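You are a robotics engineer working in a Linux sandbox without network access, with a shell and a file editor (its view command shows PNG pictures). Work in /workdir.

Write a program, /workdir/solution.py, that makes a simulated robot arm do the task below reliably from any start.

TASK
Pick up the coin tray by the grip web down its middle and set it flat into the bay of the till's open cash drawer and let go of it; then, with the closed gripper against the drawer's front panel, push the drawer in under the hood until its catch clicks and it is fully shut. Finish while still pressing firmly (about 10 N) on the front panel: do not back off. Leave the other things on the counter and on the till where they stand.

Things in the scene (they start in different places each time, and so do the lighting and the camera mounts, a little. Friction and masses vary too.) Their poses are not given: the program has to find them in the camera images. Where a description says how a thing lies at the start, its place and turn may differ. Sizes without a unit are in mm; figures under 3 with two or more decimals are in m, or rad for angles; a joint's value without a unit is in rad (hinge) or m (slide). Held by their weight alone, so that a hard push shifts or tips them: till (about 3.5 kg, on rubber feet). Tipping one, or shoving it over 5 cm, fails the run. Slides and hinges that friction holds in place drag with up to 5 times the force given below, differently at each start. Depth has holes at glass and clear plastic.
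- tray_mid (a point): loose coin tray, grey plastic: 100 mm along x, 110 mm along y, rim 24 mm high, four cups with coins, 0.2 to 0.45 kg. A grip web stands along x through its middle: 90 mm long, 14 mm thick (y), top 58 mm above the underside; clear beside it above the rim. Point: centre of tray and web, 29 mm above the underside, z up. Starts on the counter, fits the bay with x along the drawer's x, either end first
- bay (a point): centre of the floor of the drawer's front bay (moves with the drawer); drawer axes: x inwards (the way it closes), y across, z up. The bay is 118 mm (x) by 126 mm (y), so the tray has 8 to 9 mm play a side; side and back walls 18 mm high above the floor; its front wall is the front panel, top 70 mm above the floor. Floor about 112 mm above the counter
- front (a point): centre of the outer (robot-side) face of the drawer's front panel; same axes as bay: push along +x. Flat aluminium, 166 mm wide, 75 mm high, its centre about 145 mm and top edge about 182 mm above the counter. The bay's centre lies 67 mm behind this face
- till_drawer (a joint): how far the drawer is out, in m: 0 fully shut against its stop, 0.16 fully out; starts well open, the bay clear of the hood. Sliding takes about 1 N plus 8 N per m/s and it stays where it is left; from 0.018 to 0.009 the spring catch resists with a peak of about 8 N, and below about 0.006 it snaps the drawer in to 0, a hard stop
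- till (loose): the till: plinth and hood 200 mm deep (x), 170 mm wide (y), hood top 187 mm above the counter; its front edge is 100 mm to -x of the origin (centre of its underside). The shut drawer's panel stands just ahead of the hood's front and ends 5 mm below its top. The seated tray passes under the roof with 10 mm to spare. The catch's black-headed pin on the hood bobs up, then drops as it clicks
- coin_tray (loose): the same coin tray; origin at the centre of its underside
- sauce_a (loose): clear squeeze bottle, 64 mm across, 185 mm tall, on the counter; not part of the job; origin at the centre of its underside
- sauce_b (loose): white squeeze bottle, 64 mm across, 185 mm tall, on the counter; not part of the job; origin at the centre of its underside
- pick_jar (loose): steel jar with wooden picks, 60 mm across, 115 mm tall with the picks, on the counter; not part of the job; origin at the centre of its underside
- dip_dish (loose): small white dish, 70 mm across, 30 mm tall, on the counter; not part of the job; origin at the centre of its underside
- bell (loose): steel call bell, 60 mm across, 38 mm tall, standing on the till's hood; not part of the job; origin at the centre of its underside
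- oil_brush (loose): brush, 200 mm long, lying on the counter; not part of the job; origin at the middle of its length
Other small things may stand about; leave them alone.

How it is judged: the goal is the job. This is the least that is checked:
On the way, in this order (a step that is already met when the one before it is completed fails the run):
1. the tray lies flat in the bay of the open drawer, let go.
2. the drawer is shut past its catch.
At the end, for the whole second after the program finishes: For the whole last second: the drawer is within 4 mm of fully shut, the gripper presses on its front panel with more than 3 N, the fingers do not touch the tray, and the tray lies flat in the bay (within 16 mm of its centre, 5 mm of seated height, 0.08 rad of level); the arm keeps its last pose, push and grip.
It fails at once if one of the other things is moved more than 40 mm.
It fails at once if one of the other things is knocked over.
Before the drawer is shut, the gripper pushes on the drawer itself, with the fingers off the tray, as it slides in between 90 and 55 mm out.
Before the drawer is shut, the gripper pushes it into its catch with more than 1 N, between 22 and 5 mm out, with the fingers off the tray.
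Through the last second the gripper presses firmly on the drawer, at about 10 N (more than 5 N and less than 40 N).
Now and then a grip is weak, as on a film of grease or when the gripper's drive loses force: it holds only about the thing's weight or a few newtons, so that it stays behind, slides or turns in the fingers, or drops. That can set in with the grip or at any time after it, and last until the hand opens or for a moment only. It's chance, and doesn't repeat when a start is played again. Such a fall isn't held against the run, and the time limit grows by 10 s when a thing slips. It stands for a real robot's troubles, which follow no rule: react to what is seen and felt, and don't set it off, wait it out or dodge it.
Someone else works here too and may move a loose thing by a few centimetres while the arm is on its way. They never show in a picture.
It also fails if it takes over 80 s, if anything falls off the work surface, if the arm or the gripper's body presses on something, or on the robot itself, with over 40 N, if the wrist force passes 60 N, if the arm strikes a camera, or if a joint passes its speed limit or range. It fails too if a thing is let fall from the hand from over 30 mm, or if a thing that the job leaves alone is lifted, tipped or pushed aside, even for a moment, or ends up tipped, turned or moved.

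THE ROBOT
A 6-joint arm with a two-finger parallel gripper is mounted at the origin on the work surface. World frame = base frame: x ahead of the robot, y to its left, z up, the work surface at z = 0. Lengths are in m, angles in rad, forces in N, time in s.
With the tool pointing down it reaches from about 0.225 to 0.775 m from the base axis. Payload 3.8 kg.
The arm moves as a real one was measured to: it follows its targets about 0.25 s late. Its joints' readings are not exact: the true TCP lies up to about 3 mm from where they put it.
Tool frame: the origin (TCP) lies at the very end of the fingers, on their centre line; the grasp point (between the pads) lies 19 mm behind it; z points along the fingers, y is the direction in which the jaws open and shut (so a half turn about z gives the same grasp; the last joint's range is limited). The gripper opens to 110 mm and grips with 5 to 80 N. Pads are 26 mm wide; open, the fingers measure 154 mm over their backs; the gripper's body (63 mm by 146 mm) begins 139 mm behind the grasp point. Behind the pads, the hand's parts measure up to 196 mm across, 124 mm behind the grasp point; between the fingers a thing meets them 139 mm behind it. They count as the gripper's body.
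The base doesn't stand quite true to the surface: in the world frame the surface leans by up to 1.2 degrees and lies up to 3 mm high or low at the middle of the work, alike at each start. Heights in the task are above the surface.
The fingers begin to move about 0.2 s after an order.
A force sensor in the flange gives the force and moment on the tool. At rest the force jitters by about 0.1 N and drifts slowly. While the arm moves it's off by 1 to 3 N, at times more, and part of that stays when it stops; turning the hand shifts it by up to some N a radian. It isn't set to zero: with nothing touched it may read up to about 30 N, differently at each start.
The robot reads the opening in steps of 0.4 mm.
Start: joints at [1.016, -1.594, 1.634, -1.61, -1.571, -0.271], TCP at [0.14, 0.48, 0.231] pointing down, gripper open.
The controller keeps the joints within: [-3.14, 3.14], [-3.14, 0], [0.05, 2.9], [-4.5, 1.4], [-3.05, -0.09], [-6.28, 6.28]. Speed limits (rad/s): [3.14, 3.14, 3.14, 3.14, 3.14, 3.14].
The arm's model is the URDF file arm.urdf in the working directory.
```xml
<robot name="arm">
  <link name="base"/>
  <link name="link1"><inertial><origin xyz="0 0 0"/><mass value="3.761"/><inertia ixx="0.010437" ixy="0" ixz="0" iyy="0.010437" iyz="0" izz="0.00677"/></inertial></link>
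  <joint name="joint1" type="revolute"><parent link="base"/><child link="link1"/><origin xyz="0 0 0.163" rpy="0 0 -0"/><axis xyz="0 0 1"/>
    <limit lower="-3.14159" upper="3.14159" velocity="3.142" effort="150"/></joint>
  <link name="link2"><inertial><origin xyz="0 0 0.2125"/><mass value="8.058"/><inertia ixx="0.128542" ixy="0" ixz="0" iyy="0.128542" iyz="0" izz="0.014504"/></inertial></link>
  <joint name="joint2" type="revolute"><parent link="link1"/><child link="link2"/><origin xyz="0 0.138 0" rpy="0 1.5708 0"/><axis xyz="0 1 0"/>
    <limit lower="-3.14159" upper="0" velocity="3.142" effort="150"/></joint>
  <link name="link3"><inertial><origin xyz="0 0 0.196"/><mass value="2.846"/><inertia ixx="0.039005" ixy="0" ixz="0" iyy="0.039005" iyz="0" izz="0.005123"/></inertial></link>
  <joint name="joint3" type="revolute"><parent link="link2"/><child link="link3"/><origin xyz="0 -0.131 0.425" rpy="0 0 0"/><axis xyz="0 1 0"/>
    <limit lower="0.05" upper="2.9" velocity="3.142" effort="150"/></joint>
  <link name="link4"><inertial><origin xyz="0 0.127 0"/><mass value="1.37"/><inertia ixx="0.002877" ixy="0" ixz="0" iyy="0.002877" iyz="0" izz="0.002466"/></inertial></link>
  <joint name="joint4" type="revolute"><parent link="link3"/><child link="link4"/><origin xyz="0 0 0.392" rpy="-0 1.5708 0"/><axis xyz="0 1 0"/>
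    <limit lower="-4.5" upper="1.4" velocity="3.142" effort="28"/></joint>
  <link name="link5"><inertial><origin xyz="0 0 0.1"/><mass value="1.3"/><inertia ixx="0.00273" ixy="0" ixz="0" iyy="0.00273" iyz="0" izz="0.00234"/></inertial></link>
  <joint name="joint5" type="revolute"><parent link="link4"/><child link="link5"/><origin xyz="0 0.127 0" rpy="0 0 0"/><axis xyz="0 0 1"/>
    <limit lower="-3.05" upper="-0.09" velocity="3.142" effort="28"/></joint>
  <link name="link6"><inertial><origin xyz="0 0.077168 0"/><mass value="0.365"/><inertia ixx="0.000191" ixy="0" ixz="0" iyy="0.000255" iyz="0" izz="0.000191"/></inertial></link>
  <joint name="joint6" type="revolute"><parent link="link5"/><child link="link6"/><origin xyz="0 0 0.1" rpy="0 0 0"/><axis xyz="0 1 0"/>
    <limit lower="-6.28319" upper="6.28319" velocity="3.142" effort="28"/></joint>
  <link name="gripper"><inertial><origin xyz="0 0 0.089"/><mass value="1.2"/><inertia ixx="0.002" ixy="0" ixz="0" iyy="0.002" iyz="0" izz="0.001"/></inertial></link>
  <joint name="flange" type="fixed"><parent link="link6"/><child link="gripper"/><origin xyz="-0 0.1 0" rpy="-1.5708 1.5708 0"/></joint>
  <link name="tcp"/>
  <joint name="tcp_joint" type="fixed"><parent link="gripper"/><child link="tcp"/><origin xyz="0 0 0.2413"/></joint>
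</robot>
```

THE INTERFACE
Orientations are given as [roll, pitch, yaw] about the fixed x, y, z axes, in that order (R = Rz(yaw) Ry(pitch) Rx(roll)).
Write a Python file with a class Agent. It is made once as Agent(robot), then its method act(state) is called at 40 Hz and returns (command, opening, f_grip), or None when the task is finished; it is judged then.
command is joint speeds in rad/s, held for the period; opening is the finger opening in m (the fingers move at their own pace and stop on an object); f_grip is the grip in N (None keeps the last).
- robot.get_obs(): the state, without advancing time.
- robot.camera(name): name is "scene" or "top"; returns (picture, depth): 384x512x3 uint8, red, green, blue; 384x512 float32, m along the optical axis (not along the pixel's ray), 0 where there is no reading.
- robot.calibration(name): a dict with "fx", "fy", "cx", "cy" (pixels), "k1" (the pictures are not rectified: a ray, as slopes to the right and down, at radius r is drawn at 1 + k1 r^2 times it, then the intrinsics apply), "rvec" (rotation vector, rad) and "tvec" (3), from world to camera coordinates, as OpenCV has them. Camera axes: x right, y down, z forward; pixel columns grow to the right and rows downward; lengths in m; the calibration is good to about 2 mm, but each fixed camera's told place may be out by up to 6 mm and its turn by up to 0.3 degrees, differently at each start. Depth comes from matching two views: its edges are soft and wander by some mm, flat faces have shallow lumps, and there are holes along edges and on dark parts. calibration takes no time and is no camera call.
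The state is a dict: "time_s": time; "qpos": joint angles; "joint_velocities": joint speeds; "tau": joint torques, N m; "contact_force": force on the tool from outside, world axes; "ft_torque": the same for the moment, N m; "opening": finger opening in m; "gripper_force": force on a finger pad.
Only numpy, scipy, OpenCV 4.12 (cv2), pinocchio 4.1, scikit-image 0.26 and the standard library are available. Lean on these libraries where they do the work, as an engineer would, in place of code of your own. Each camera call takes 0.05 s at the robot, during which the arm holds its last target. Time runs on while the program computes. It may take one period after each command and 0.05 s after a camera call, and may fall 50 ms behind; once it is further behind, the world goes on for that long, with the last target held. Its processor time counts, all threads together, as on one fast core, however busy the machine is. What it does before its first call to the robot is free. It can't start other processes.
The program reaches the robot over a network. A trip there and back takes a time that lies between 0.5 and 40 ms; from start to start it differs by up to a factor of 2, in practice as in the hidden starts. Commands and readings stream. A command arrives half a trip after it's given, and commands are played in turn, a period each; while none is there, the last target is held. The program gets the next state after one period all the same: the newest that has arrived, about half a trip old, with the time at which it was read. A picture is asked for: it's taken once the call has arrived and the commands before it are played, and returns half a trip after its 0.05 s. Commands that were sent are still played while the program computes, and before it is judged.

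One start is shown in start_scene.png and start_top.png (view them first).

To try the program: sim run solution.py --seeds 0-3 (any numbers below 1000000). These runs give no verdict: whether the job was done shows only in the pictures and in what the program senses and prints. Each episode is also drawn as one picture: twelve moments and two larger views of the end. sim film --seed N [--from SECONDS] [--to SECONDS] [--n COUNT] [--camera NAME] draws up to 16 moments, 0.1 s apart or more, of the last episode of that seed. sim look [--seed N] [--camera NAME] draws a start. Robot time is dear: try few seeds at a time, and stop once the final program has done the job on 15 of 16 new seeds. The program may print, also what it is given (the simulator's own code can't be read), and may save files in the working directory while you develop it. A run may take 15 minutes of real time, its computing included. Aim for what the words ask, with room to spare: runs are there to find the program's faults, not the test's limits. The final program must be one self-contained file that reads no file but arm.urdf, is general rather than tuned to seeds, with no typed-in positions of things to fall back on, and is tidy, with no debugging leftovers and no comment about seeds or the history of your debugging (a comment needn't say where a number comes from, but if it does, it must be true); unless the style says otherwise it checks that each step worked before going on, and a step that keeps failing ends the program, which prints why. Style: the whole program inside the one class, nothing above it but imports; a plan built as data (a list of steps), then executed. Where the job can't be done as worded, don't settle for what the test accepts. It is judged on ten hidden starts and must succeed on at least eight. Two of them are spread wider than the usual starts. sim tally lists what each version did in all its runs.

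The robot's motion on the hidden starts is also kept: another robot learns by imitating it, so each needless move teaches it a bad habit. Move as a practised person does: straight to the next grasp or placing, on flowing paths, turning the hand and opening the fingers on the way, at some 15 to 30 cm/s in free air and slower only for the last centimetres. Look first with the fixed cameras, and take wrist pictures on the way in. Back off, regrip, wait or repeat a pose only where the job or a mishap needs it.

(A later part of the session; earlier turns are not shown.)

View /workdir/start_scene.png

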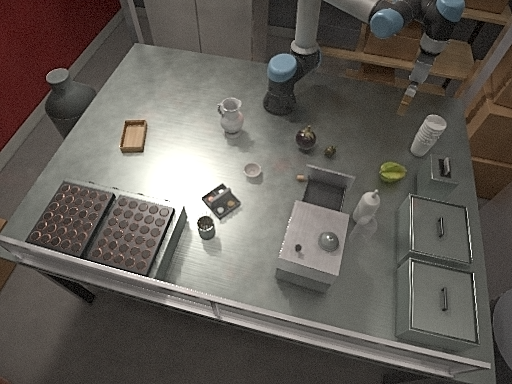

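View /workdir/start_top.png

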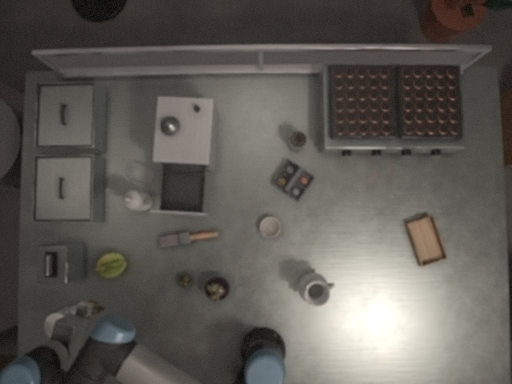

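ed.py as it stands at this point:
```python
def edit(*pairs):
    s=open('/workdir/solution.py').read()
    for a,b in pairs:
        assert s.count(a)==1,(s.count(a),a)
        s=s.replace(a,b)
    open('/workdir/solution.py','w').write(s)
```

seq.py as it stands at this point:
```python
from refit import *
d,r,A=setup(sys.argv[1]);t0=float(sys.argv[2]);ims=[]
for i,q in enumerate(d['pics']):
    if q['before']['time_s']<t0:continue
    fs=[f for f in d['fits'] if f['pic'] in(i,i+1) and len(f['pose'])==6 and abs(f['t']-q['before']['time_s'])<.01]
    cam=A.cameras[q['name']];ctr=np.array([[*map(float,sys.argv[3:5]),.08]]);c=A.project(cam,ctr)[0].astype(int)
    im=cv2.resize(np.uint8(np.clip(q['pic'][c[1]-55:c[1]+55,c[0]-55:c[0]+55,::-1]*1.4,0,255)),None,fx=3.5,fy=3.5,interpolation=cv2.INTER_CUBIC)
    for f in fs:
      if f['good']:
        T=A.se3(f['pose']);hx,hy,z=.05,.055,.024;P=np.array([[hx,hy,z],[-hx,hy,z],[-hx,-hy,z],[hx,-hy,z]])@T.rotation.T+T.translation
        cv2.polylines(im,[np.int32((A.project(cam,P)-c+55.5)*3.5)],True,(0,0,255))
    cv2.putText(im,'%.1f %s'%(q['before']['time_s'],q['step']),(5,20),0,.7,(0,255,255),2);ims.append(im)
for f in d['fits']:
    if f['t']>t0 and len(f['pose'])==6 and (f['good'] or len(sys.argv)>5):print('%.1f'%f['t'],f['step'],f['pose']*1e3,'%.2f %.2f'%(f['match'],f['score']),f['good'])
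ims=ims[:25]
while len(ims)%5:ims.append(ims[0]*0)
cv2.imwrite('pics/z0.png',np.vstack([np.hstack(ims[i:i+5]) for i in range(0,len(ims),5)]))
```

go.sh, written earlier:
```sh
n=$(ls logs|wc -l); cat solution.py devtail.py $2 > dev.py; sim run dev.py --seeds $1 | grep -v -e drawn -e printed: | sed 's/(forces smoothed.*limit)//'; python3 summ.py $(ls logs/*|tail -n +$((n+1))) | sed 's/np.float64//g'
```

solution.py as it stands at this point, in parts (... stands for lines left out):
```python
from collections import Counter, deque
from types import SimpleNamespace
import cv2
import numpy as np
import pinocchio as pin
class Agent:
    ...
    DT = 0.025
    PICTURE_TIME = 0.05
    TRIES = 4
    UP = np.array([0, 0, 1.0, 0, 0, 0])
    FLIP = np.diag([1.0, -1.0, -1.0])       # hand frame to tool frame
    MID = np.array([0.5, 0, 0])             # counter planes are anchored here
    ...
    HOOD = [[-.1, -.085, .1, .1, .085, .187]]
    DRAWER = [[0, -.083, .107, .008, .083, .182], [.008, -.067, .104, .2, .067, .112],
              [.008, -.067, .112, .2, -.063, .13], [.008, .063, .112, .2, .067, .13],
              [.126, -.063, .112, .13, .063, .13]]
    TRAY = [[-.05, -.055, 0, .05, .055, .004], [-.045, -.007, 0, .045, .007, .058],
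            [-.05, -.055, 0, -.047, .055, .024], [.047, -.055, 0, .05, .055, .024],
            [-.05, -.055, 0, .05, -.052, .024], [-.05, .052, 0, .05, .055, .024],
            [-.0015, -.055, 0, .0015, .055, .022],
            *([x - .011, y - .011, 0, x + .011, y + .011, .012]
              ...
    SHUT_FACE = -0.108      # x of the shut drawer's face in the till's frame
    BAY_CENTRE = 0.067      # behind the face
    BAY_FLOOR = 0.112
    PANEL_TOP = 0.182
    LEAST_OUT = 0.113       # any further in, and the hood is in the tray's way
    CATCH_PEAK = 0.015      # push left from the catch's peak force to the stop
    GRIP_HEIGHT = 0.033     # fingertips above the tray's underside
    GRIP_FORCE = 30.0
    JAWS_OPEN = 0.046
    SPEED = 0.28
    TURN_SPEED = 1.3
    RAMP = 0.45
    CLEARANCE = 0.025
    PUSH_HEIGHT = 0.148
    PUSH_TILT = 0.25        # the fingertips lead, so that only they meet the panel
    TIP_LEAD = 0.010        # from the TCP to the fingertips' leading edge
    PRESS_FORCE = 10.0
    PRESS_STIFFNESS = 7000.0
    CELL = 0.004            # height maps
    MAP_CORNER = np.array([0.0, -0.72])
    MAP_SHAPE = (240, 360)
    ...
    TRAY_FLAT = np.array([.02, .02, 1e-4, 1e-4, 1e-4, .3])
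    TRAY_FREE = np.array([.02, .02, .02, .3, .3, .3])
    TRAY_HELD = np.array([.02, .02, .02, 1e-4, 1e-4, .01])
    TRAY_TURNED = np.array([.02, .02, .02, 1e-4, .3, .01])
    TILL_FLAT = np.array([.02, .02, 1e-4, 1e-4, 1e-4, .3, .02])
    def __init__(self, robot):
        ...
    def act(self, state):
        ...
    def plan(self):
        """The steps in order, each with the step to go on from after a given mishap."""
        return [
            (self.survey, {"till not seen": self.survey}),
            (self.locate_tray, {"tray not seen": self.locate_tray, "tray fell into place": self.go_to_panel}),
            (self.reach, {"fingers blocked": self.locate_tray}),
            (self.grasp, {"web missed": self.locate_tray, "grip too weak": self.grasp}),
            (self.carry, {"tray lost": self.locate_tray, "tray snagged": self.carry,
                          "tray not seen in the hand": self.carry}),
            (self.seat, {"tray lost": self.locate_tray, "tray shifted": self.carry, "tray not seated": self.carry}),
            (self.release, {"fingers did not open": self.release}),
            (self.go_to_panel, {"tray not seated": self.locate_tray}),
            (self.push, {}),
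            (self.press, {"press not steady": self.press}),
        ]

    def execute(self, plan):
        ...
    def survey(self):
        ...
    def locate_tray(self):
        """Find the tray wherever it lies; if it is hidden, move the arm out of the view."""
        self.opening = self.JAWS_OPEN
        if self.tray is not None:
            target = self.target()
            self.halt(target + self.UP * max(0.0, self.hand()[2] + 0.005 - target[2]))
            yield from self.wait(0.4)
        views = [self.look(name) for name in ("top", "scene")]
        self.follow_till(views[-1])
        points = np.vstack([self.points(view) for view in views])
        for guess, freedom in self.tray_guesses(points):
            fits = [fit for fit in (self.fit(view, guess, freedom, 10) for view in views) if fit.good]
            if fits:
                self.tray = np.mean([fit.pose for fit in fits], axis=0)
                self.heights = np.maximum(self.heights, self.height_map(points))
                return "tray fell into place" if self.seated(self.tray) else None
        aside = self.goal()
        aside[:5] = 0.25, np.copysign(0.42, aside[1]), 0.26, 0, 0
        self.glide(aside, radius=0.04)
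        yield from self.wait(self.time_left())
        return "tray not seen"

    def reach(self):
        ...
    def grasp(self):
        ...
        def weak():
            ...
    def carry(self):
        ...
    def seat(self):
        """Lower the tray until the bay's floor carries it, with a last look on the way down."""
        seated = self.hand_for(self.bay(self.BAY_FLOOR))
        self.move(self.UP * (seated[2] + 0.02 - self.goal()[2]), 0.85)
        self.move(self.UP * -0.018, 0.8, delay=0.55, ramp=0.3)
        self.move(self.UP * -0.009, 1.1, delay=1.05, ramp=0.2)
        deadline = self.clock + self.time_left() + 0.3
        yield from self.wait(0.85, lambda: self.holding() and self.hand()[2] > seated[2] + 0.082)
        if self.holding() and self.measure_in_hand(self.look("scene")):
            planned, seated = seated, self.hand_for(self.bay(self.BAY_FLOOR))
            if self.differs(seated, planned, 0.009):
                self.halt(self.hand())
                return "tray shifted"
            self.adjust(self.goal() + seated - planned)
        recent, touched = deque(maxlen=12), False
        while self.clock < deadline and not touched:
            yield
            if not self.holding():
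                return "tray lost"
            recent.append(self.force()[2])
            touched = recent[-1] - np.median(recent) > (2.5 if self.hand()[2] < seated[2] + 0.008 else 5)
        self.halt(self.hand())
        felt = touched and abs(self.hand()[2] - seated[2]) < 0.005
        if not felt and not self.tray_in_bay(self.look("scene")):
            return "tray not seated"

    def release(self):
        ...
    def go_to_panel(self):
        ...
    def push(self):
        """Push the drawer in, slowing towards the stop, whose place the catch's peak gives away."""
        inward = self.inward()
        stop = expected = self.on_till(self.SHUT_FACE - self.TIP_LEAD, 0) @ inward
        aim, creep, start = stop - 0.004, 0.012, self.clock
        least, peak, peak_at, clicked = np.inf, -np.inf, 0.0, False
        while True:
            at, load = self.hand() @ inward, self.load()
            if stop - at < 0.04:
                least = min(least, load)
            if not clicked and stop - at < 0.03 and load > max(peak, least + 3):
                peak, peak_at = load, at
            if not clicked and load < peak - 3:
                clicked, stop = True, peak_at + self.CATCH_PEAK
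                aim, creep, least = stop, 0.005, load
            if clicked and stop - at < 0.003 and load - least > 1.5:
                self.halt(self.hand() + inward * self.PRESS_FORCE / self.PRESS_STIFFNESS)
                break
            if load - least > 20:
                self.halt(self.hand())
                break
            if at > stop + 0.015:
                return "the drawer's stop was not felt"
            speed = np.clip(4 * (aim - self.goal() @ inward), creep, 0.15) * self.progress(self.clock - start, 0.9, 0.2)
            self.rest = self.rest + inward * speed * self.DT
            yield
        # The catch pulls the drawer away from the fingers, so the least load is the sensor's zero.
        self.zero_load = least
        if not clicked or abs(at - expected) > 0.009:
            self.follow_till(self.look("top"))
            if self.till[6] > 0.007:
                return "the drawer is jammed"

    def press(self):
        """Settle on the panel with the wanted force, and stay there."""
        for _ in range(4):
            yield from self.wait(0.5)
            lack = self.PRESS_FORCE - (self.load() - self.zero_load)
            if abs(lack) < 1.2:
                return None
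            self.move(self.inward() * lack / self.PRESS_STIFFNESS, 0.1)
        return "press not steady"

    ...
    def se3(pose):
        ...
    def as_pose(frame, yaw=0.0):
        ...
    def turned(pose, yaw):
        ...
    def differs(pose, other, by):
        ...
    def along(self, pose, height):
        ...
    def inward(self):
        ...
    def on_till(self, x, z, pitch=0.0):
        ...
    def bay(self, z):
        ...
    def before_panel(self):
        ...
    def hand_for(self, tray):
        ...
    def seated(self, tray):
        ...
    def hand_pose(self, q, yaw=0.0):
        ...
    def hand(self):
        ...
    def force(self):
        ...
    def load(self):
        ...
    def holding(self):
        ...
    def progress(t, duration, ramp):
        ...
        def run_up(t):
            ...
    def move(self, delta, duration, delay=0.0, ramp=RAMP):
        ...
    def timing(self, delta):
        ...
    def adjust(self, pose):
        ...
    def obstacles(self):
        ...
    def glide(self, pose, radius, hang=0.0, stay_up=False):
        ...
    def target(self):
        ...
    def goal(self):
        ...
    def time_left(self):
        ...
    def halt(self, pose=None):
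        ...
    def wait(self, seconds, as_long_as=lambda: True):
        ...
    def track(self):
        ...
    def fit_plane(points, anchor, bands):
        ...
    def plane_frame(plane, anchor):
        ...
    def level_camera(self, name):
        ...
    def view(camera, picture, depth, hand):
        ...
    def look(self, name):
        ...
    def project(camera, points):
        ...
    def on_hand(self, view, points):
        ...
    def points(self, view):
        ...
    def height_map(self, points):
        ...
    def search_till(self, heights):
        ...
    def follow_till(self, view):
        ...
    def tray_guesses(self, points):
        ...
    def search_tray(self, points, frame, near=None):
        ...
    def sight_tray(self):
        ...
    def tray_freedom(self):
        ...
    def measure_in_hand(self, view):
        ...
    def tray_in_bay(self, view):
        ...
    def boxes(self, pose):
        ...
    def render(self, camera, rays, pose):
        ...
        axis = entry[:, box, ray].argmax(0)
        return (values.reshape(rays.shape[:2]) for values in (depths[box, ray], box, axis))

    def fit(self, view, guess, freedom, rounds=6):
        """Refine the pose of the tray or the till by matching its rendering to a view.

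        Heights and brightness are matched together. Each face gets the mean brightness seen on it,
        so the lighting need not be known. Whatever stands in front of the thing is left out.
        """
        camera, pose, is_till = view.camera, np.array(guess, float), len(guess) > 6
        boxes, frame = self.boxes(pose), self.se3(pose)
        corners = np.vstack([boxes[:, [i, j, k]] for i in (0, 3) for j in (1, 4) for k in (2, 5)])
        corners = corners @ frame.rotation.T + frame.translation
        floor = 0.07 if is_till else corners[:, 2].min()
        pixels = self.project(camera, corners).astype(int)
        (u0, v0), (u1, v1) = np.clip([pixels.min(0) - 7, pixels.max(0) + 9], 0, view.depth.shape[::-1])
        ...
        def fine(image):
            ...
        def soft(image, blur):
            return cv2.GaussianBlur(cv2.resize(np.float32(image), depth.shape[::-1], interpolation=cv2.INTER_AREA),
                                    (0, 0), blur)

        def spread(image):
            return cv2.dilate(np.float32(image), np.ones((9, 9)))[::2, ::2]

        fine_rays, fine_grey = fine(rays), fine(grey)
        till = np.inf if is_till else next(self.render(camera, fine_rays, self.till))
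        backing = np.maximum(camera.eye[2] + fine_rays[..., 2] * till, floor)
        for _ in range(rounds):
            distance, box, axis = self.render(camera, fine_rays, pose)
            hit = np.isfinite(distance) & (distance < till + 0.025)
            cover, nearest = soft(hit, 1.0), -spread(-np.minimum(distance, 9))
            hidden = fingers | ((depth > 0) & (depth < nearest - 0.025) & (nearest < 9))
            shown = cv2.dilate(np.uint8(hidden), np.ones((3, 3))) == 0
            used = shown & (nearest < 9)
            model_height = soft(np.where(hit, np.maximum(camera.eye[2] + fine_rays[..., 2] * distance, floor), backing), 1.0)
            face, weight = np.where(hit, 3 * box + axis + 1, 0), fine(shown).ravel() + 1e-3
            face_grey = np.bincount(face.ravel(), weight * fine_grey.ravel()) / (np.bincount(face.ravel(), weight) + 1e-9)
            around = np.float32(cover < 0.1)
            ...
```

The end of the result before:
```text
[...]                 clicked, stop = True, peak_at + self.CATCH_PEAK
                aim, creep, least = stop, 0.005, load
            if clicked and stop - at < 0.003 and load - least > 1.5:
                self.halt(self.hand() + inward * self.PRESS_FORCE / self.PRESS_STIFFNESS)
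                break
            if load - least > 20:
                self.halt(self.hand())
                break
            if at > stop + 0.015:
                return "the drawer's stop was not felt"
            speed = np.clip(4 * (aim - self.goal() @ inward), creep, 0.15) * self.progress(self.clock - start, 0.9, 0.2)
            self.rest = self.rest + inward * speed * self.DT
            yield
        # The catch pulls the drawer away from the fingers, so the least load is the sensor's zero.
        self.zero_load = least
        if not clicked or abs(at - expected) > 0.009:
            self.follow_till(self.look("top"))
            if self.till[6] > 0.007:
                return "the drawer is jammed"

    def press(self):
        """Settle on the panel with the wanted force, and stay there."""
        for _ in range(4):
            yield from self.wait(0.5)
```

```bash
cd /workdir; python3 - <<'E'
from ed import edit
s=open('solution.py').read()
def span(a,b): return s[s.index(a):s.index(b)]
edit(
("            if self.differs(seated, planned, 0.009):","            if self.differs(seated * (1 - self.UP), planned * (1 - self.UP), 0.009):"),
("        aim, creep, start = stop - 0.004, 0.012, self.clock\n","        aim, creep, start, free = stop - 0.004, 0.012, self.clock, self.load()\n"),
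(span("            if clicked and stop - at < 0.003","            if at > stop + 0.015"),
'''            if clicked and stop - at < 0.003 and load - least > 1.5:
                # The catch had pulled the drawer away from the fingers, so the least load was none.
                self.zero_load = least
                self.halt(self.hand() + inward * self.PRESS_FORCE / self.PRESS_STIFFNESS)
                return None
            if load - free > 22:
                self.zero_load = free
                self.halt(self.hand())
                return "the drawer is jammed" if stop - at > 0.009 else None
'''),
(span("        # The catch pulls the drawer away","    def press("),"\n"),
("stop = expected = self.on_till","stop = self.on_till"),
('''            face_grey = np.bincount(face.ravel(), weight * fine_grey.ravel()) / (np.bincount(face.ravel(), weight) + 1e-9)
''','''            area = np.bincount(face.ravel(), weight)
            face_grey = np.bincount(face.ravel(), weight * fine_grey.ravel()) / (area + 1e-9)
'''),
('''            model_height = soft(np.where(hit, np.maximum(camera.eye[2] + fine_rays[..., 2] * distance, floor), backing), 1.0)
''','''            model_height = soft(np.where(hit, height_at(distance), backing), 1.0)
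'''),
('''        backing = np.maximum(camera.eye[2] + fine_rays[..., 2] * till, floor)
''','''        backing = height_at(till)
'''),
('''        fine_rays, fine_grey = fine(rays), fine(grey)
''','''        def height_at(distance):
            return np.maximum(camera.eye[2] + fine_rays[..., 2] * distance, floor)

        fine_rays, fine_grey = fine(rays), fine(grey)
'''),
("so the lighting need not be known. Whatever stands in front of the thing is left out.\n","so the lighting need not be known. Whatever stands in front of the thing is left out.\n        Returns the pose, whether the match is good, and a rank for choosing among fits.\n"),
)
E
awk 'length>120{print FILENAME":"FNR}' solution.py; sed -i 's/s.frac=(abs(s.LOG\[0\]\[.st.\]\[.contact_force.\]\[1\])\*7.3)%1/s.frac=.5+.4*((abs(s.LOG[0]["st"]["contact_force"][1])*7.3)%1)/' inject.py; bash go.sh 26-30 inject.py | grep -v -e held -e clearance -e 'reach \['
```

```text
seed 26: ran (16.12 s, 0.88 s of it while the program computed)
  peaks : {'wrist_N': 17.08, 'joint_speed': 0.34}
    inject at share 0.83
      dropped near [0.527 0.136 0.206] bay [0.522 0.137]
    8.9 s, 'seat': tray lost.
    9.3 s, 'locate_tray': tray fell into place.
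    The tray is in the drawer and the drawer is shut.
    log logs/r028_10005.pkl
seed 27: ran (15.71 s, 0.97 s of it while the program computed)
  peaks : {'wrist_N': 10.24, 'joint_speed': 0.35}; upsets: ['coin_tray was moved 32 mm at 4.1 s']
    inject at share 0.65
      dropped near [0.528 0.048 0.24 ] bay [0.529 0.127]
    9.1 s, 'seat': tray lost.
    9.5 s, 'locate_tray': tray fell into place.
    The tray is in the drawer and the drawer is shut.
    log logs/r027_5327.pkl
seed 28: ran (17.12 s, 2.67 s of it while the program computed)
  peaks : {'wrist_N': 3.61, 'joint_speed': 0.27}
    inject at share 0.62
      dropped near [0.494 0.079 0.251] bay [0.47  0.249]
    8.7 s, 'seat': tray lost.
    11.3 s, 'locate_tray': tray not seen.
    12.8 s, 'locate_tray': tray not seen.
    14.4 s, 'locate_tray': tray not seen.
    Giving up at 'locate_tray': tray not seen.
    log logs/r029_16594.pkl
seed 29: ran (20.58 s, 0.87 s of it while the program computed)
  peaks : {'wrist_N': 10.23, 'joint_speed': 0.44}
    inject at share 0.53
      dropped near [0.491 0.013 0.249] bay [0.462 0.228]
    7.9 s, 'carry': tray lost.
    The tray is in the drawer and the drawer is shut.
    log logs/r030_13105.pkl
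seed 30: ran (14.99 s, 0.91 s of it while the program computed)
  peaks : {'wrist_N': 10.72, 'joint_speed': 0.3}
    inject at share 0.77
    7.4 s, 'carry': tray not seen in the hand.
      dropped near [0.443 0.191 0.24 ] bay [0.444 0.193]
    8.1 s, 'seat': tray lost.
    8.5 s, 'locate_tray': tray fell into place.
    The tray is in the drawer and the drawer is shut.
    log logs/r031_3976.pkl
5 run
logs/r027_5327.pkl grasp@6.1 carry@6.4 seat@8.8 locate_tray@9.1 go_to_panel@9.5 push@10.9 press@13.4 end 14.4
   in bay [-2.6 -1.9 -0.4  1.9  1.1 -3.8] 0.99 0.00 till 4560.00
   seat z 239.6 peak 4.3   catch 11.4 N at -27.8, contact at -13.4, press max 9.9 final 9.8 padx2 9.3 cpu [ 43.9  56.7 348.8 480.6]
logs/r028_10005.pkl grasp@5.2 carry@5.6 seat@8.0 locate_tray@8.9 go_to_panel@9.3 push@10.8 press@13.8 end 14.8
   in bay [ 4.   0.9 -0.  10.4  8.4 -8.3] 0.99 0.00 till 4919.00
   seat z 175.5 peak 27.6   catch 12.3 N at -22.9, contact at -7.7, press max 10.2 final 10.1 padx2 10.0 cpu [ 35.2  35.9 349.4 453.8]
logs/r029_16594.pkl grasp@5.5 carry@5.9 seat@8.7 locate_tray@8.7 end 15.8
   seat z 250.9 peak 2.5logs/r030_13105.pkl grasp@5.3 carry@5.6 locate_tray@7.9 reach@8.3 grasp@10.5 carry@10.8 seat@12.6 release@14.3 go_to_panel@14.6 push@15.7 press@18.3 end 19.3
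   in bay [  1.2   0.8   1.9  -3.   98.7 -13.4] 0.96 0.00 till 4161.00
   seat z 145.5 peak 13.3   catch 12.2 N at -26.4, contact at -11.9, press max 9.6 final 9.4 padx2 9.1 cpu [ 32.4  36.4 272.6 458. ]
logs/r031_3976.pkl grasp@4.9 carry@5.2 seat@7.6 locate_tray@8.1 go_to_panel@8.5 push@9.9 press@12.7 end 13.7
   in bay [ -1.9   2.5  -1.1 -21.2  -6.3  -2.5] 0.97 0.00 till 4578.00
   seat z 229.1 peak 5.1   catch 11.6 N at -24.7, contact at -9.9, press max 10.1 final 10.0 padx2 9.7 cpu [ 32.9  47.4 386.  488. ]
```

```bash
cd /workdir; python3 seq.py logs/r029* 8 .5 .15 all; python3 plot.py logs/r028* 7 12
```

View /workdir/pics/z0.png

View /workdir/pics/plot.png

```text
8.5 carry [  477.3   128.8   195.8    -0.     13.1 -3297.7] 0.97 0.00 False
8.5 carry [  483.9   126.4   182.4    -0.     17.3 -3301.8] 1.00 0.00 True
8.5 carry [  471.6   129.1   187.9    -0.     26.5 -3296.2] 0.97 0.00 True
8.5 carry [  486.5   126.3   186.4    -0.     12.1 -3303.2] 0.99 0.00 True
8.5 carry [  472.2   128.7   184.3    -0.     43.9 -3296.2] 0.92 0.00 True
8.5 carry [  485.1   126.5   184.5    -0.     22.1 -3301.1] 1.00 0.00 True
8.5 carry [  485.5   126.7   186.1    -0.     15.7 -3310.2] 0.95 0.00 True
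8.5 carry [  485.2   126.7   186.2    -0.     -0.1 -3302.7] 0.96 0.00 True
9.1 locate_tray [ 335.1 -564.     0.     0.     0.   282.6] 0.59 0.00 False
9.1 locate_tray [ 329.8 -561.7    0.     0.     0.   305.7] 0.66 0.00 False
9.1 locate_tray [ 563.4  283.4   70.8 -297.6  709.1 1429.2] 0.93 0.00 False
9.1 locate_tray [ 543.4  264.7   89.7 -110.5  181.1 1383.4] 0.95 0.00 False
9.1 locate_tray [   6.2   38.6  183.6  128.5  181.  1710.6] 0.00 0.00 False
9.1 locate_tray [  10.7   35.7  193.1  311.2  302.1 1827.2] 0.62 0.00 False
9.1 locate_tray [ 351.9   28.9   66.2  160.1 -677.8  584.8] 0.65 0.00 False
9.1 locate_tray [ 346.3   12.8   34.6 -546.3 -653.8  945.8] 0.77 0.00 False
11.7 locate_tray [ 380.  -541.2    0.    -0.     0.  1873.8] 0.71 0.00 False
11.7 locate_tray [ 373.1 -541.5    0.    -0.    -0.  1842.7] 0.58 0.00 False
11.7 locate_tray [ 561.1  267.4   94.6  -49.7  174.6 1442.9] 0.97 0.00 False
11.7 locate_tray [ 548.1  265.7   92.5 -117.4   69.  1375.2] 1.00 0.00 False
11.7 locate_tray [ 349.3  -18.8   46.8 -361.2   58.3 2593.7] 0.61 0.00 False
11.7 locate_tray [  360.8     9.5    45.4 -1189.9   123.1  2580.1] 0.82 0.00 False
13.2 locate_tray [ 382.6 -543.3    0.     0.    -0.   278. ] 0.55 0.00 False
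13.2 locate_tray [ 380.  -542.3    0.     0.    -0.   251.5] 0.60 0.00 False
13.2 locate_tray [ 569.5  266.7  102.6 -204.4  269.8 1416.3] 0.85 0.00 False
13.2 locate_tray [ 549.5  264.3   96.5 -146.   116.6 1300.8] 0.97 0.00 False
13.2 locate_tray [ 233.8 -143.1   59.1   98.3  -61.2 2798. ] 0.85 0.00 False
13.2 locate_tray [ 218.3 -153.9   74.9  262.3 -210.8 3039.9] 0.61 0.00 False
14.8 locate_tray [ 387.4 -547.8    0.     0.    -0.   330.1] 0.60 0.00 False
14.8 locate_tray [ 382.8 -542.4    0.     0.    -0.   279.5] 0.64 0.00 False
14.8 locate_tray [ 567.7  267.    99.7 -158.   173.8 1422.4] 0.94 0.00 False
14.8 locate_tray [ 547.5  264.6   94.2 -115.9  155.  1376.6] 0.91 0.00 False
14.8 locate_tray [ 352.4  -17.8   41.2 -578.4   63.7 2721. ] 0.51 0.00 False
14.8 locate_tray [  361.7    14.4    44.3 -1231.    282.2  2682.7] 0.67 0.00 False
```

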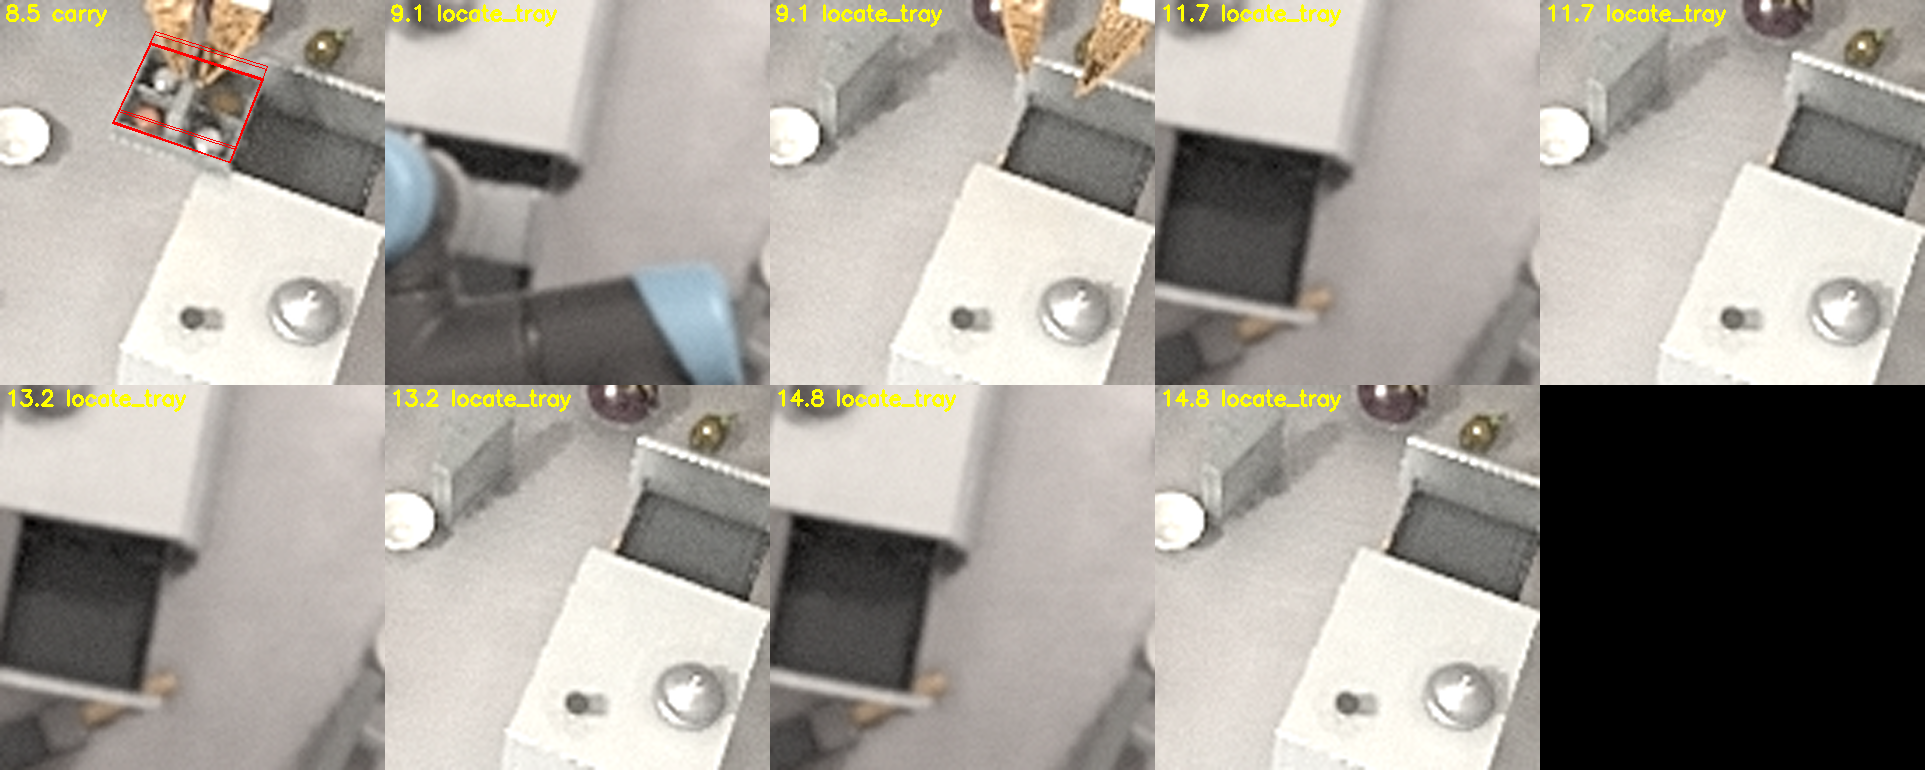

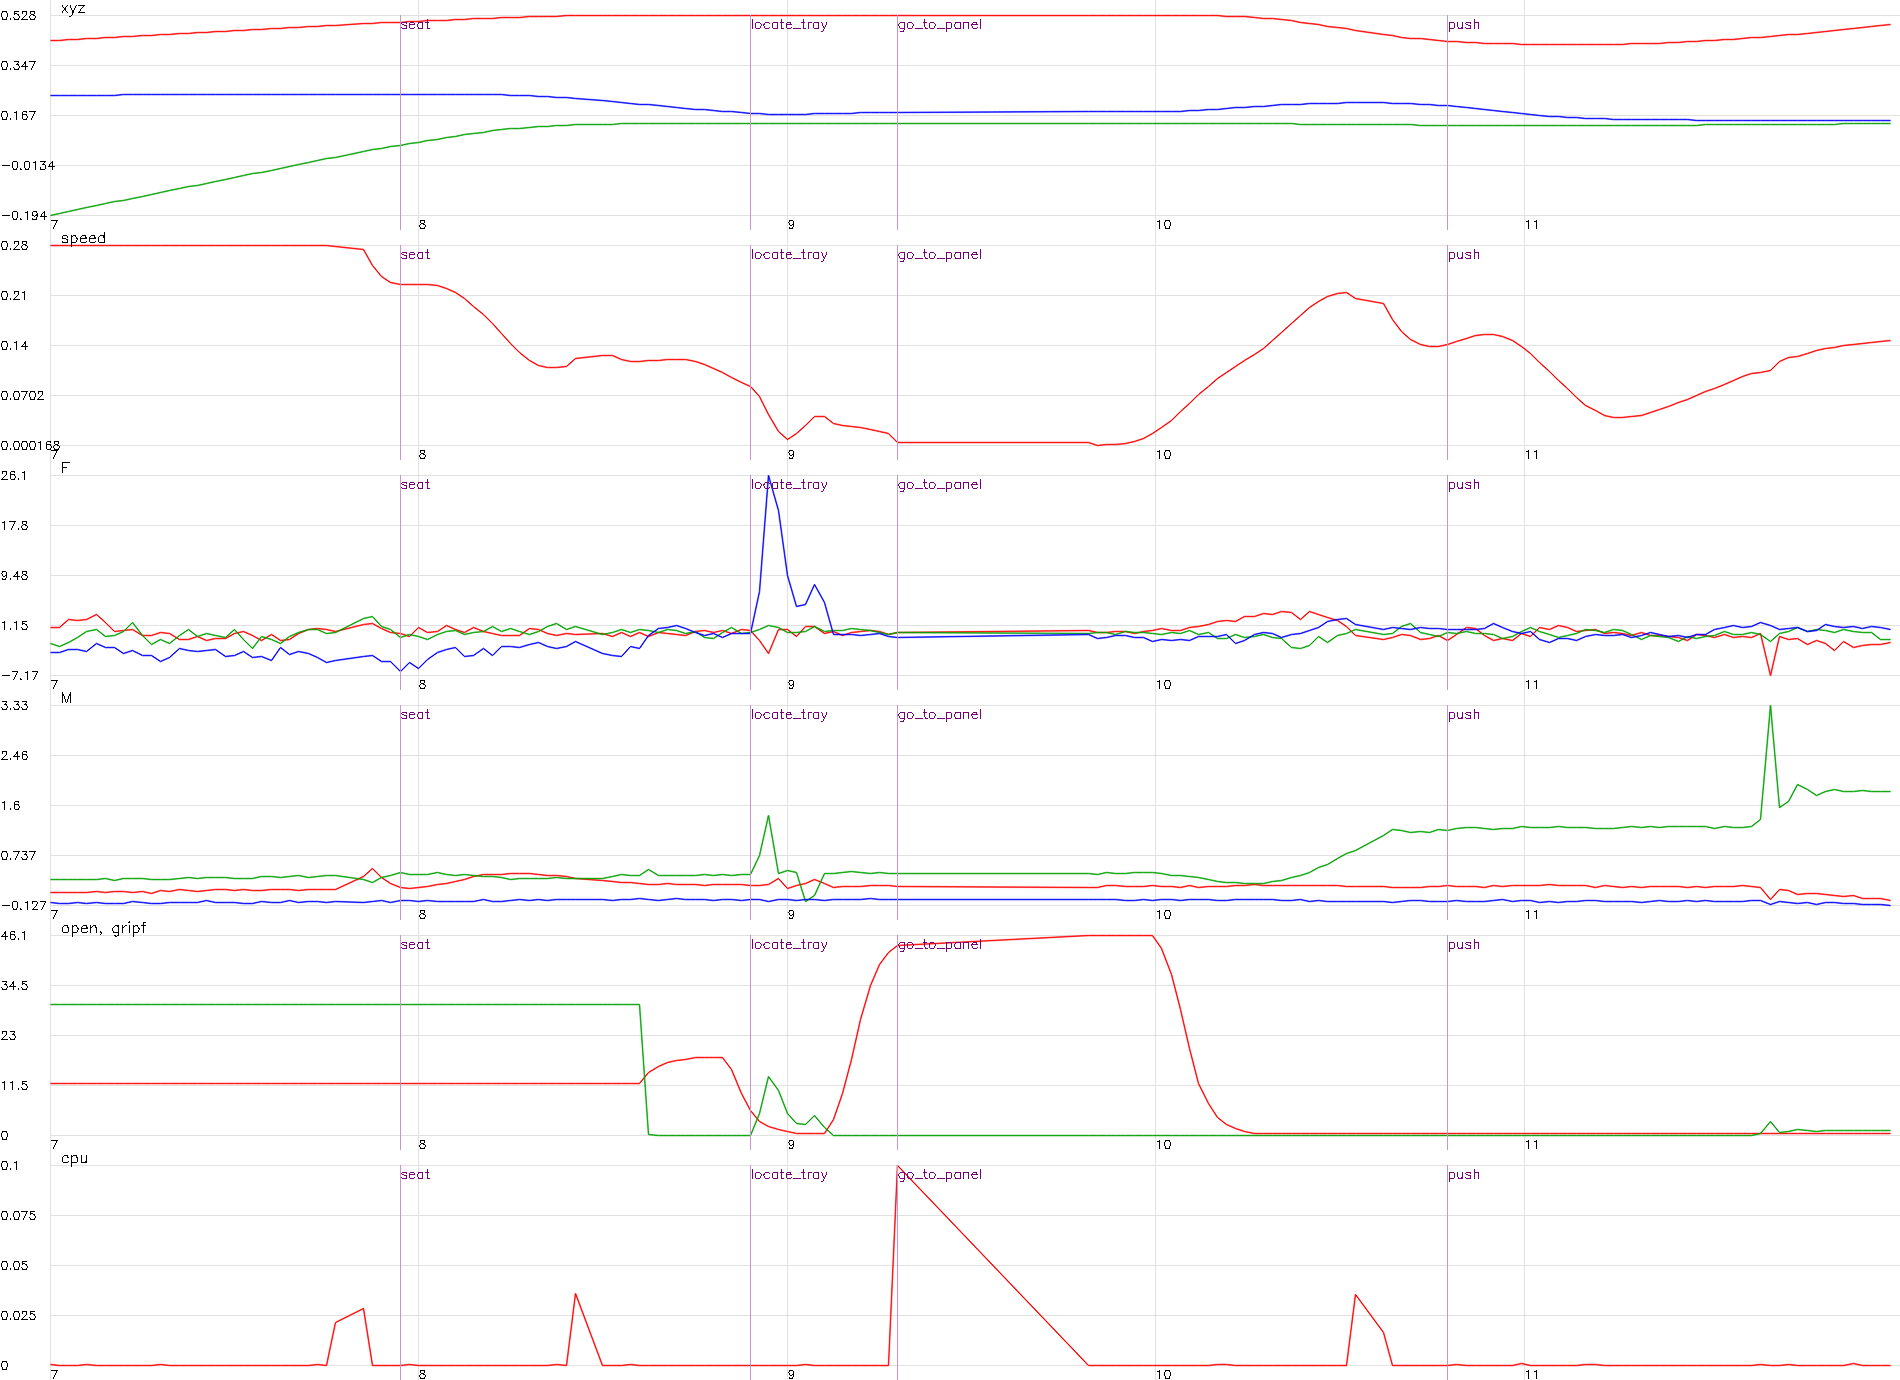

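```bash
cd /workdir; sed -i 's/"tray not seen": self.locate_tray, "tray fell/"no upright tray seen": self.locate_tray, "tray fell/; s/return "tray not seen"$/return "no upright tray seen"/' solution.py; awk 'length>120{print FNR}' solution.py; grep -n "upright" solution.py; sim run solution.py --seeds 1000-1007 | sed 's/(forces smoothed.*limit)//' | grep -v printed:
```

```bash
cd /workdir; sed -n '/def push/,/def se3/p;/def search_till/,$p' solution.py
```

```text
99:            (self.locate_tray, {"no upright tray seen": self.locate_tray, "tray fell into place": self.go_to_panel}),
174:        return "no upright tray seen"
seed 1000: ran (15.45 s, 0.61 s of it while the program computed)
  peaks : {'wrist_N': 10.59, 'joint_speed': 0.3}; upsets: ['coin_tray was moved 30 mm at 3.3 s']
    The tray is in the drawer and the drawer is shut.
seed 1001: ran (16.37 s, 0.61 s of it while the program computed)
  peaks : {'wrist_N': 10.54, 'joint_speed': 0.38}; upsets: ['coin_tray was moved 31 mm at 4.4 s']
    The tray is in the drawer and the drawer is shut.
seed 1002: ran (14.74 s, 0.56 s of it while the program computed)
  peaks : {'wrist_N': 10.49, 'joint_speed': 0.46}
    The tray is in the drawer and the drawer is shut.
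seed 1003: ran (16.73 s, 0.6 s of it while the program computed)
  peaks : {'wrist_N': 10.26, 'joint_speed': 0.35}; upsets: ['coin_tray was moved 34 mm at 4.0 s']
    The tray is in the drawer and the drawer is shut.
seed 1004: ran (15.77 s, 0.56 s of it while the program computed)
  peaks : {'wrist_N': 11.56, 'joint_speed': 0.32}; upsets: ['coin_tray was moved 32 mm at 3.6 s']
    The tray is in the drawer and the drawer is shut.
seed 1005: ran (16.06 s, 0.49 s of it while the program computed)
  peaks : {'wrist_N': 11.17, 'joint_speed': 0.33}
    The tray is in the drawer and the drawer is shut.
seed 1006: ran (15.71 s, 0.6 s of it while the program computed)
  peaks : {'wrist_N': 12.26, 'joint_speed': 0.48}; upsets: ['coin_tray was moved 27 mm at 3.7 s']
    The tray is in the drawer and the drawer is shut.
seed 1007: ran (19.67 s, 0.88 s of it while the program computed)
  peaks : {'wrist_N': 11.46, 'joint_speed': 0.4}; upsets: ['coin_tray was moved 19 mm at 3.6 s']
    6.4 s, 'carry': tray lost.
    The tray is in the drawer and the drawer is shut.
seed 1000 drawn, picture: /workdir/pics/film_52_1000.png
seed 1001 drawn, picture: /workdir/pics/film_52_1001.png
seed 1002 drawn, picture: /workdir/pics/film_52_1002.png
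seed 1003 drawn, picture: /workdir/pics/film_52_1003.png
seed 1004 drawn, picture: /workdir/pics/film_52_1004.png
seed 1005 drawn, picture: /workdir/pics/film_52_1005.png
seed 1006 drawn, picture: /workdir/pics/film_52_1006.png
seed 1007 drawn, picture: /workdir/pics/film_52_1007.png
8 run
```

```text
    def push(self):
        """Push the drawer in, slowing towards the stop, whose place the catch's peak gives away."""
        inward = self.inward()
        stop = self.on_till(self.SHUT_FACE - self.TIP_LEAD, 0) @ inward
        aim, creep, start, free = stop - 0.004, 0.012, self.clock, self.load()
        least, peak, peak_at, clicked = np.inf, -np.inf, 0.0, False
        while True:
            at, load = self.hand() @ inward, self.load()
            if stop - at < 0.04:
                least = min(least, load)
            if not clicked and stop - at < 0.03 and load > max(peak, least + 3):
                peak, peak_at = load, at
            if not clicked and load < peak - 3:
                clicked, stop = True, peak_at + self.CATCH_PEAK
                aim, creep, least = stop, 0.005, load
            if clicked and stop - at < 0.003 and load - least > 1.5:
                # The catch had pulled the drawer away from the fingers, so the least load was none.
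                self.zero_load = least
                self.halt(self.hand() + inward * self.PRESS_FORCE / self.PRESS_STIFFNESS)
                return None
            if load - free > 22:
                self.zero_load = free
                self.halt(self.hand())
                return "the drawer is jammed" if stop - at > 0.009 else None
            if at > stop + 0.015:
                return "the drawer's stop was not felt"
            speed = np.clip(4 * (aim - self.goal() @ inward), creep, 0.15) * self.progress(self.clock - start, 0.9, 0.2)
            self.rest = self.rest + inward * speed * self.DT
            yield

    def press(self):
        """Settle on the panel with the wanted force, and stay there."""
        for _ in range(4):
            yield from self.wait(0.5)
            lack = self.PRESS_FORCE - (self.load() - self.zero_load)
            if abs(lack) < 1.2:
                return None
            self.move(self.inward() * lack / self.PRESS_STIFFNESS, 0.1)
        return "press not steady"

    # ------------------------------------------------------------------ poses and senses

    @staticmethod
    def se3(pose):
    def search_till(self, heights):
        """Rough pose of the till: a rectangle at the hood's height, with the bay's floor ahead of it."""
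        hood = cv2.morphologyEx(np.uint8((heights > 0.175) & (heights < 0.2)), cv2.MORPH_CLOSE, np.ones((3, 3)))
        hood = cv2.morphologyEx(hood, cv2.MORPH_OPEN, np.ones((5, 5)))
        outlines = cv2.findContours(hood, cv2.RETR_EXTERNAL, cv2.CHAIN_APPROX_SIMPLE)[0]
        if not outlines:
            return None
        (j, i), _, angle = min(map(cv2.minAreaRect, outlines),
                               key=lambda box: abs(np.sort(box[1]) * self.CELL - [0.17, 0.2]).sum())
        centre = self.MAP_CORNER + np.array([i, j]) * self.CELL
        floor = self.MAP_CORNER + np.argwhere((heights > 0.102) & (heights < 0.14)) * self.CELL - centre
        most, best = 0, None
        for yaw in np.pi / 2 * np.arange(-1, 3) - np.radians(angle):
            x, y = floor @ [np.cos(yaw), np.sin(yaw)], floor @ [-np.sin(yaw), np.cos(yaw)]
            x = x[(x < -0.105) & (x > -0.28) & (abs(y) < 0.05)]
            if len(x) > most:
                most, best = len(x), np.r_[centre, 0, 0, 0, yaw, -np.percentile(x, 2) - 0.1]
        return best

    def follow_till(self, view):
        """Update the till's pose, searching afresh if it is not where it was."""
        fit = self.fit(view, self.till, self.TILL_FLAT, 4)
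        if not fit.good or self.differs(fit.pose, self.till, 0.004):
            guess = self.search_till(self.height_map(self.points(view)))
            guesses = [fit.pose] if guess is None else [fit.pose, guess]
            fit = max((self.fit(view, guess, self.TILL_FLAT) for guess in guesses), key=lambda fit: fit.rank)
        if fit.good:
            self.till = fit.pose

    def tray_guesses(self, points):
        """Where the tray may lie: on the counter, in the bay, or askew where something new shows."""
        yield self.search_tray(points, pin.SE3.Identity()), self.TRAY_FLAT
        till = self.se3(self.till)
        x, y, z = ((points - till.translation) @ till.rotation).T
        panel_or_hood = (abs(x - self.SHUT_FACE + self.till[6] - 0.004) < 0.01) | (abs(x) < 0.104)
        points = points[~(panel_or_hood & (abs(y) < 0.09) & (z < 0.195))]
        yield self.search_tray(points, self.se3(self.BAY_FLOOR * self.UP), self.bay(0)), self.TRAY_FREE
        fresh = self.height_map(points)
        risen = np.uint8((fresh > cv2.dilate(self.heights, np.ones((2, 2))) + 0.006) & (self.heights > -1))
        risen = cv2.morphologyEx(cv2.morphologyEx(risen, cv2.MORPH_OPEN, np.ones((2, 2))),
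                                 cv2.MORPH_CLOSE, np.ones((5, 5)))
        _, labels, stats, _ = cv2.connectedComponentsWithStats(risen)
        for label in 1 + np.argsort(-stats[1:, cv2.CC_STAT_AREA])[:2]:
            cells = (labels == label) & (fresh > -1)
            if cells.sum() > 150:
                patch = np.c_[self.MAP_CORNER + np.argwhere(cells) * self.CELL, fresh[cells]]
                middle = patch.mean(0)
                plane = self.fit_plane(patch, middle, (0.025, 0.015, 0.01, 0.01)) - [0, 0, 0.012]
                yield self.search_tray(points, self.plane_frame(plane, middle), middle), self.TRAY_FREE

    def search_tray(self, points, frame, near=None):
        """Rough pose of the tray on a plane: a ridge of the web's height across a low rectangle."""
        if near is not None:
            points = points[(abs(points[:, 0] - near[0]) < 0.16) & (abs(points[:, 1] - near[1]) < 0.16)]
        local = (points - frame.translation) @ frame.rotation
        heights = self.height_map(local[local[:, 2] < 0.075])
        left, top, width, height = cv2.boundingRect(np.uint8(heights > -1))
        heights = np.pad(heights[top:top + height, left:left + width], 21, constant_values=-1)
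        bands = np.float32(np.dstack([(heights > 0.04) & (heights < 0.068), (heights > 0.007) & (heights < 0.03),
                                      (heights > -1) & (heights < 0.007)]))
        across, down = np.meshgrid(*[np.arange(-21, 22) * self.CELL] * 2)
        found = []
        for yaw in np.linspace(0, np.pi, 15, endpoint=False):
            x, y = abs(down * np.cos(yaw) + across * np.sin(yaw)), abs(across * np.cos(yaw) - down * np.sin(yaw))
            outside = np.maximum(x - 0.05, y - 0.055)
            parts = [((x < 0.045) & (y < 0.007), [0.4, 0, 0]), ((outside < 0) & (y > 0.012), [-0.4, 0.4, -0.2]),
                     ((outside > 0.004) & (outside < 0.014), [-0.2, 0, 0.2])]
            template = sum(area[..., None] / area.sum() * weights for area, weights in parts)
            _, score, _, (j, i) = cv2.minMaxLoc(cv2.matchTemplate(bands, np.float32(template), cv2.TM_CCORR))
            found.append((score, np.r_[self.MAP_CORNER + np.array([top + i, left + j]) * self.CELL, 0, 0, 0, yaw]))
        return self.as_pose(frame * self.se3(max(found, key=lambda entry: entry[0])[1]))

    def sight_tray(self):
        """The tray's pose, at or near its last one, or None if it is hidden."""
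        view = self.look("scene")
        fit = self.fit(view, self.tray, self.tray_freedom())
        if not fit.good or self.differs(fit.pose, self.tray, 0.006):
            points = self.points(view)
            self.heights = np.maximum(self.heights, self.height_map(points))
            guess = self.turned(self.search_tray(points, self.se3(self.tray[2] * self.UP), self.tray), self.tray[5])
            fit = max(fit, self.fit(view, guess, self.tray_freedom()), key=lambda fit: fit.rank)
        return fit.pose if fit.good else None

    def tray_freedom(self):
        return self.TRAY_FLAT if abs(self.tray[2]) < 0.001 else self.TRAY_FREE

    def measure_in_hand(self, view):
        """Update how the tray hangs in the fingers: it may have slid, or turned about the jaws' axis."""
        expected = self.as_pose(self.se3(view.hand) * self.in_hand, view.hand[5])
        fit = self.fit(view, expected, self.TRAY_TURNED, 8)
        if not fit.good or self.differs(fit.pose, expected, 0.012):
            for slide, sag, pitch in ((0, -.015, 0), (.02, -.008, 0), (-.02, -.008, 0),
                                      (0, -.008, .3), (0, -.008, -.3)):
                guess = self.as_pose(self.se3(expected) * self.se3([slide, 0, sag, 0, pitch, 0]), expected[5])
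                fit = max(fit, self.fit(view, guess, self.TRAY_TURNED, 10), key=lambda fit: fit.rank)
            fit = self.fit(view, fit.pose, self.TRAY_TURNED)
        if abs(fit.pose[4] - expected[4]) < 0.09:
            fit = self.fit(view, np.r_[fit.pose[:3], expected[3:]], self.TRAY_HELD, 4)
        if fit.good:
            self.in_hand = self.se3(view.hand).actInv(self.se3(fit.pose))
        return fit.good

    def tray_in_bay(self, view):
        fit = self.fit(view, self.bay(self.BAY_FLOOR), self.TRAY_FREE, 10)
        return fit.good and self.seated(fit.pose)

    # ------------------------------------------------------------------ model fitting

    def boxes(self, pose):
        if len(pose) == 6:
            return np.array(self.TRAY)
        return np.vstack([self.HOOD, self.DRAWER + np.tile([self.SHUT_FACE - pose[6], 0, 0], 2)])

    def render(self, camera, rays, pose):
        """Depth (inf on a miss), box number and face axis where each ray first meets the thing."""
        turn, boxes = self.se3(pose).rotation, self.boxes(pose)
        eye = (camera.eye - pose[:3]) @ turn
        inverse = 1 / (np.float32(turn.T) @ rays.reshape(-1, 3).T + np.float32(1e-9))
        low = np.float32(boxes[:, :3] - eye).T[..., None] * inverse[:, None]
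        high = np.float32(boxes[:, 3:] - eye).T[..., None] * inverse[:, None]
        entry = np.minimum(low, high)
        depths = entry.max(0)
        depths[depths > np.maximum(low, high).min(0)] = np.inf
        box, ray = depths.argmin(0), np.arange(depths.shape[1])
        axis = entry[:, box, ray].argmax(0)
        return (values.reshape(rays.shape[:2]) for values in (depths[box, ray], box, axis))

    def fit(self, view, guess, freedom, rounds=6):
        """Refine the pose of the tray or the till by matching its rendering to a view.

        Heights and brightness are matched together. Each face gets the mean brightness seen on it,
        so the lighting need not be known. Whatever stands in front of the thing is left out.
        Returns the pose, whether the match is good, and a rank for choosing among fits.
        """
        camera, pose, is_till = view.camera, np.array(guess, float), len(guess) > 6
        boxes, frame = self.boxes(pose), self.se3(pose)
        corners = np.vstack([boxes[:, [i, j, k]] for i in (0, 3) for j in (1, 4) for k in (2, 5)])
        corners = corners @ frame.rotation.T + frame.translation
        floor = 0.07 if is_till else corners[:, 2].min()
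        pixels = self.project(camera, corners).astype(int)
        (u0, v0), (u1, v1) = np.clip([pixels.min(0) - 7, pixels.max(0) + 9], 0, view.depth.shape[::-1])
        if min(u1 - u0, v1 - v0) < 16:
            return SimpleNamespace(pose=pose, good=False, rank=(False, 0))
        rays, depth = camera.rays[v0:v1, u0:u1], view.depth[v0:v1, u0:u1]
        grey = np.log(view.picture[v0:v1, u0:u1].mean(2, dtype=np.float32) + 20)
        points = camera.eye + rays * depth[..., None]
        height, fingers = np.maximum(points[..., 2], floor), self.on_hand(view, points) & (depth > 0)

        def fine(image):
            return cv2.resize(np.float32(image), None, fx=2, fy=2)

        def soft(image, blur):
            return cv2.GaussianBlur(cv2.resize(np.float32(image), depth.shape[::-1], interpolation=cv2.INTER_AREA),
                                    (0, 0), blur)

        def spread(image):
            return cv2.dilate(np.float32(image), np.ones((9, 9)))[::2, ::2]

        def height_at(distance):
            return np.maximum(camera.eye[2] + fine_rays[..., 2] * distance, floor)

        fine_rays, fine_grey = fine(rays), fine(grey)
        till = np.inf if is_till else next(self.render(camera, fine_rays, self.till))
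        backing = height_at(till)
        for _ in range(rounds):
            distance, box, axis = self.render(camera, fine_rays, pose)
            hit = np.isfinite(distance) & (distance < till + 0.025)
            cover, nearest = soft(hit, 1.0), -spread(-np.minimum(distance, 9))
            hidden = fingers | ((depth > 0) & (depth < nearest - 0.025) & (nearest < 9))
            shown = cv2.dilate(np.uint8(hidden), np.ones((3, 3))) == 0
            used = shown & (nearest < 9)
            model_height = soft(np.where(hit, height_at(distance), backing), 1.0)
            face, weight = np.where(hit, 3 * box + axis + 1, 0), fine(shown).ravel() + 1e-3
            area = np.bincount(face.ravel(), weight)
            face_grey = np.bincount(face.ravel(), weight * fine_grey.ravel()) / (area + 1e-9)
            around = np.float32(cover < 0.1)
            backdrop = cv2.GaussianBlur(grey * around, (0, 0), 2) / (cv2.GaussianBlur(around, (0, 0), 2) + 1e-6)
            model_grey = soft(np.where(hit, face_grey[face], fine(backdrop)), camera.blur)

            # How the surface behind each used pixel moves, in space and in the picture, per pose entry.
            surface = camera.eye + rays[used] * nearest[used][:, None]
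            turn = self.se3(pose).rotation
            motion = [np.broadcast_to(direction, surface.shape) for direction in np.eye(3)]
            motion += [np.cross(direction, surface - pose[:3]) for direction in (turn[:, 0], turn[:, 1], self.UP[:3])]
            if is_till:
                motion.append(-turn[:, 0] * (spread(hit & (box == 0)) == 0)[used][:, None])
            motion = np.array(motion)
            local, local_motion = (surface - camera.eye) @ camera.axes, motion @ camera.axes
            flow = camera.cal["fx"] / local[:, 2:] * (
                local_motion[..., :2] - local_motion[..., 2:] * local[:, :2] / local[:, 2:])

            # One robust Gauss-Newton step; pixels count a tenth, as neighbours share their errors.
            normal = np.diag(freedom ** -2)
            pull = normal @ (guess - pose)
            for seen, model, noise, wander, valid, lift in (
                    (height, model_height, 0.004, 0.8, depth[used] > 0, cover[used]),
                    (grey, model_grey, 0.08, 0.3, 1, 0)):
                slope_v, slope_u = (slope[used] for slope in np.gradient(model))
                jacobian = motion[..., 2] * lift - flow[..., 0] * slope_u - flow[..., 1] * slope_v
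                error = (seen - model)[used]
                weighted = jacobian * valid * 0.1 / (
                    noise ** 2 + wander ** 2 * (slope_u ** 2 + slope_v ** 2) + error ** 2 / 4)
                normal += weighted @ jacobian.T
                pull += weighted @ error
            pose += 1.3 * np.linalg.solve(normal, pull)

        inner = used & (depth > 0) & (cover > 0.5)
        agrees = inner & (abs(height - model_height) < 0.009 + 0.5 * np.hypot(*np.gradient(model_height)))
        match, share = agrees.sum() / max(inner.sum(), 1), agrees.sum() / max((cover > 0.5).sum(), 1)
        good = share > 0.35 and match > (0.8 if is_till else 0.85)
        if not is_till:     # the web must show, and not be a part of the till
            web = inner & (soft(hit & (box == 1), 0.5) > 0.7)
            own = height > soft(backing, 1.0) + 0.01
            good = good and (agrees & own)[web].sum() > 0.55 * web.sum() + 5
        return SimpleNamespace(pose=pose, good=good, rank=(good, agrees.sum() if is_till else match))
```

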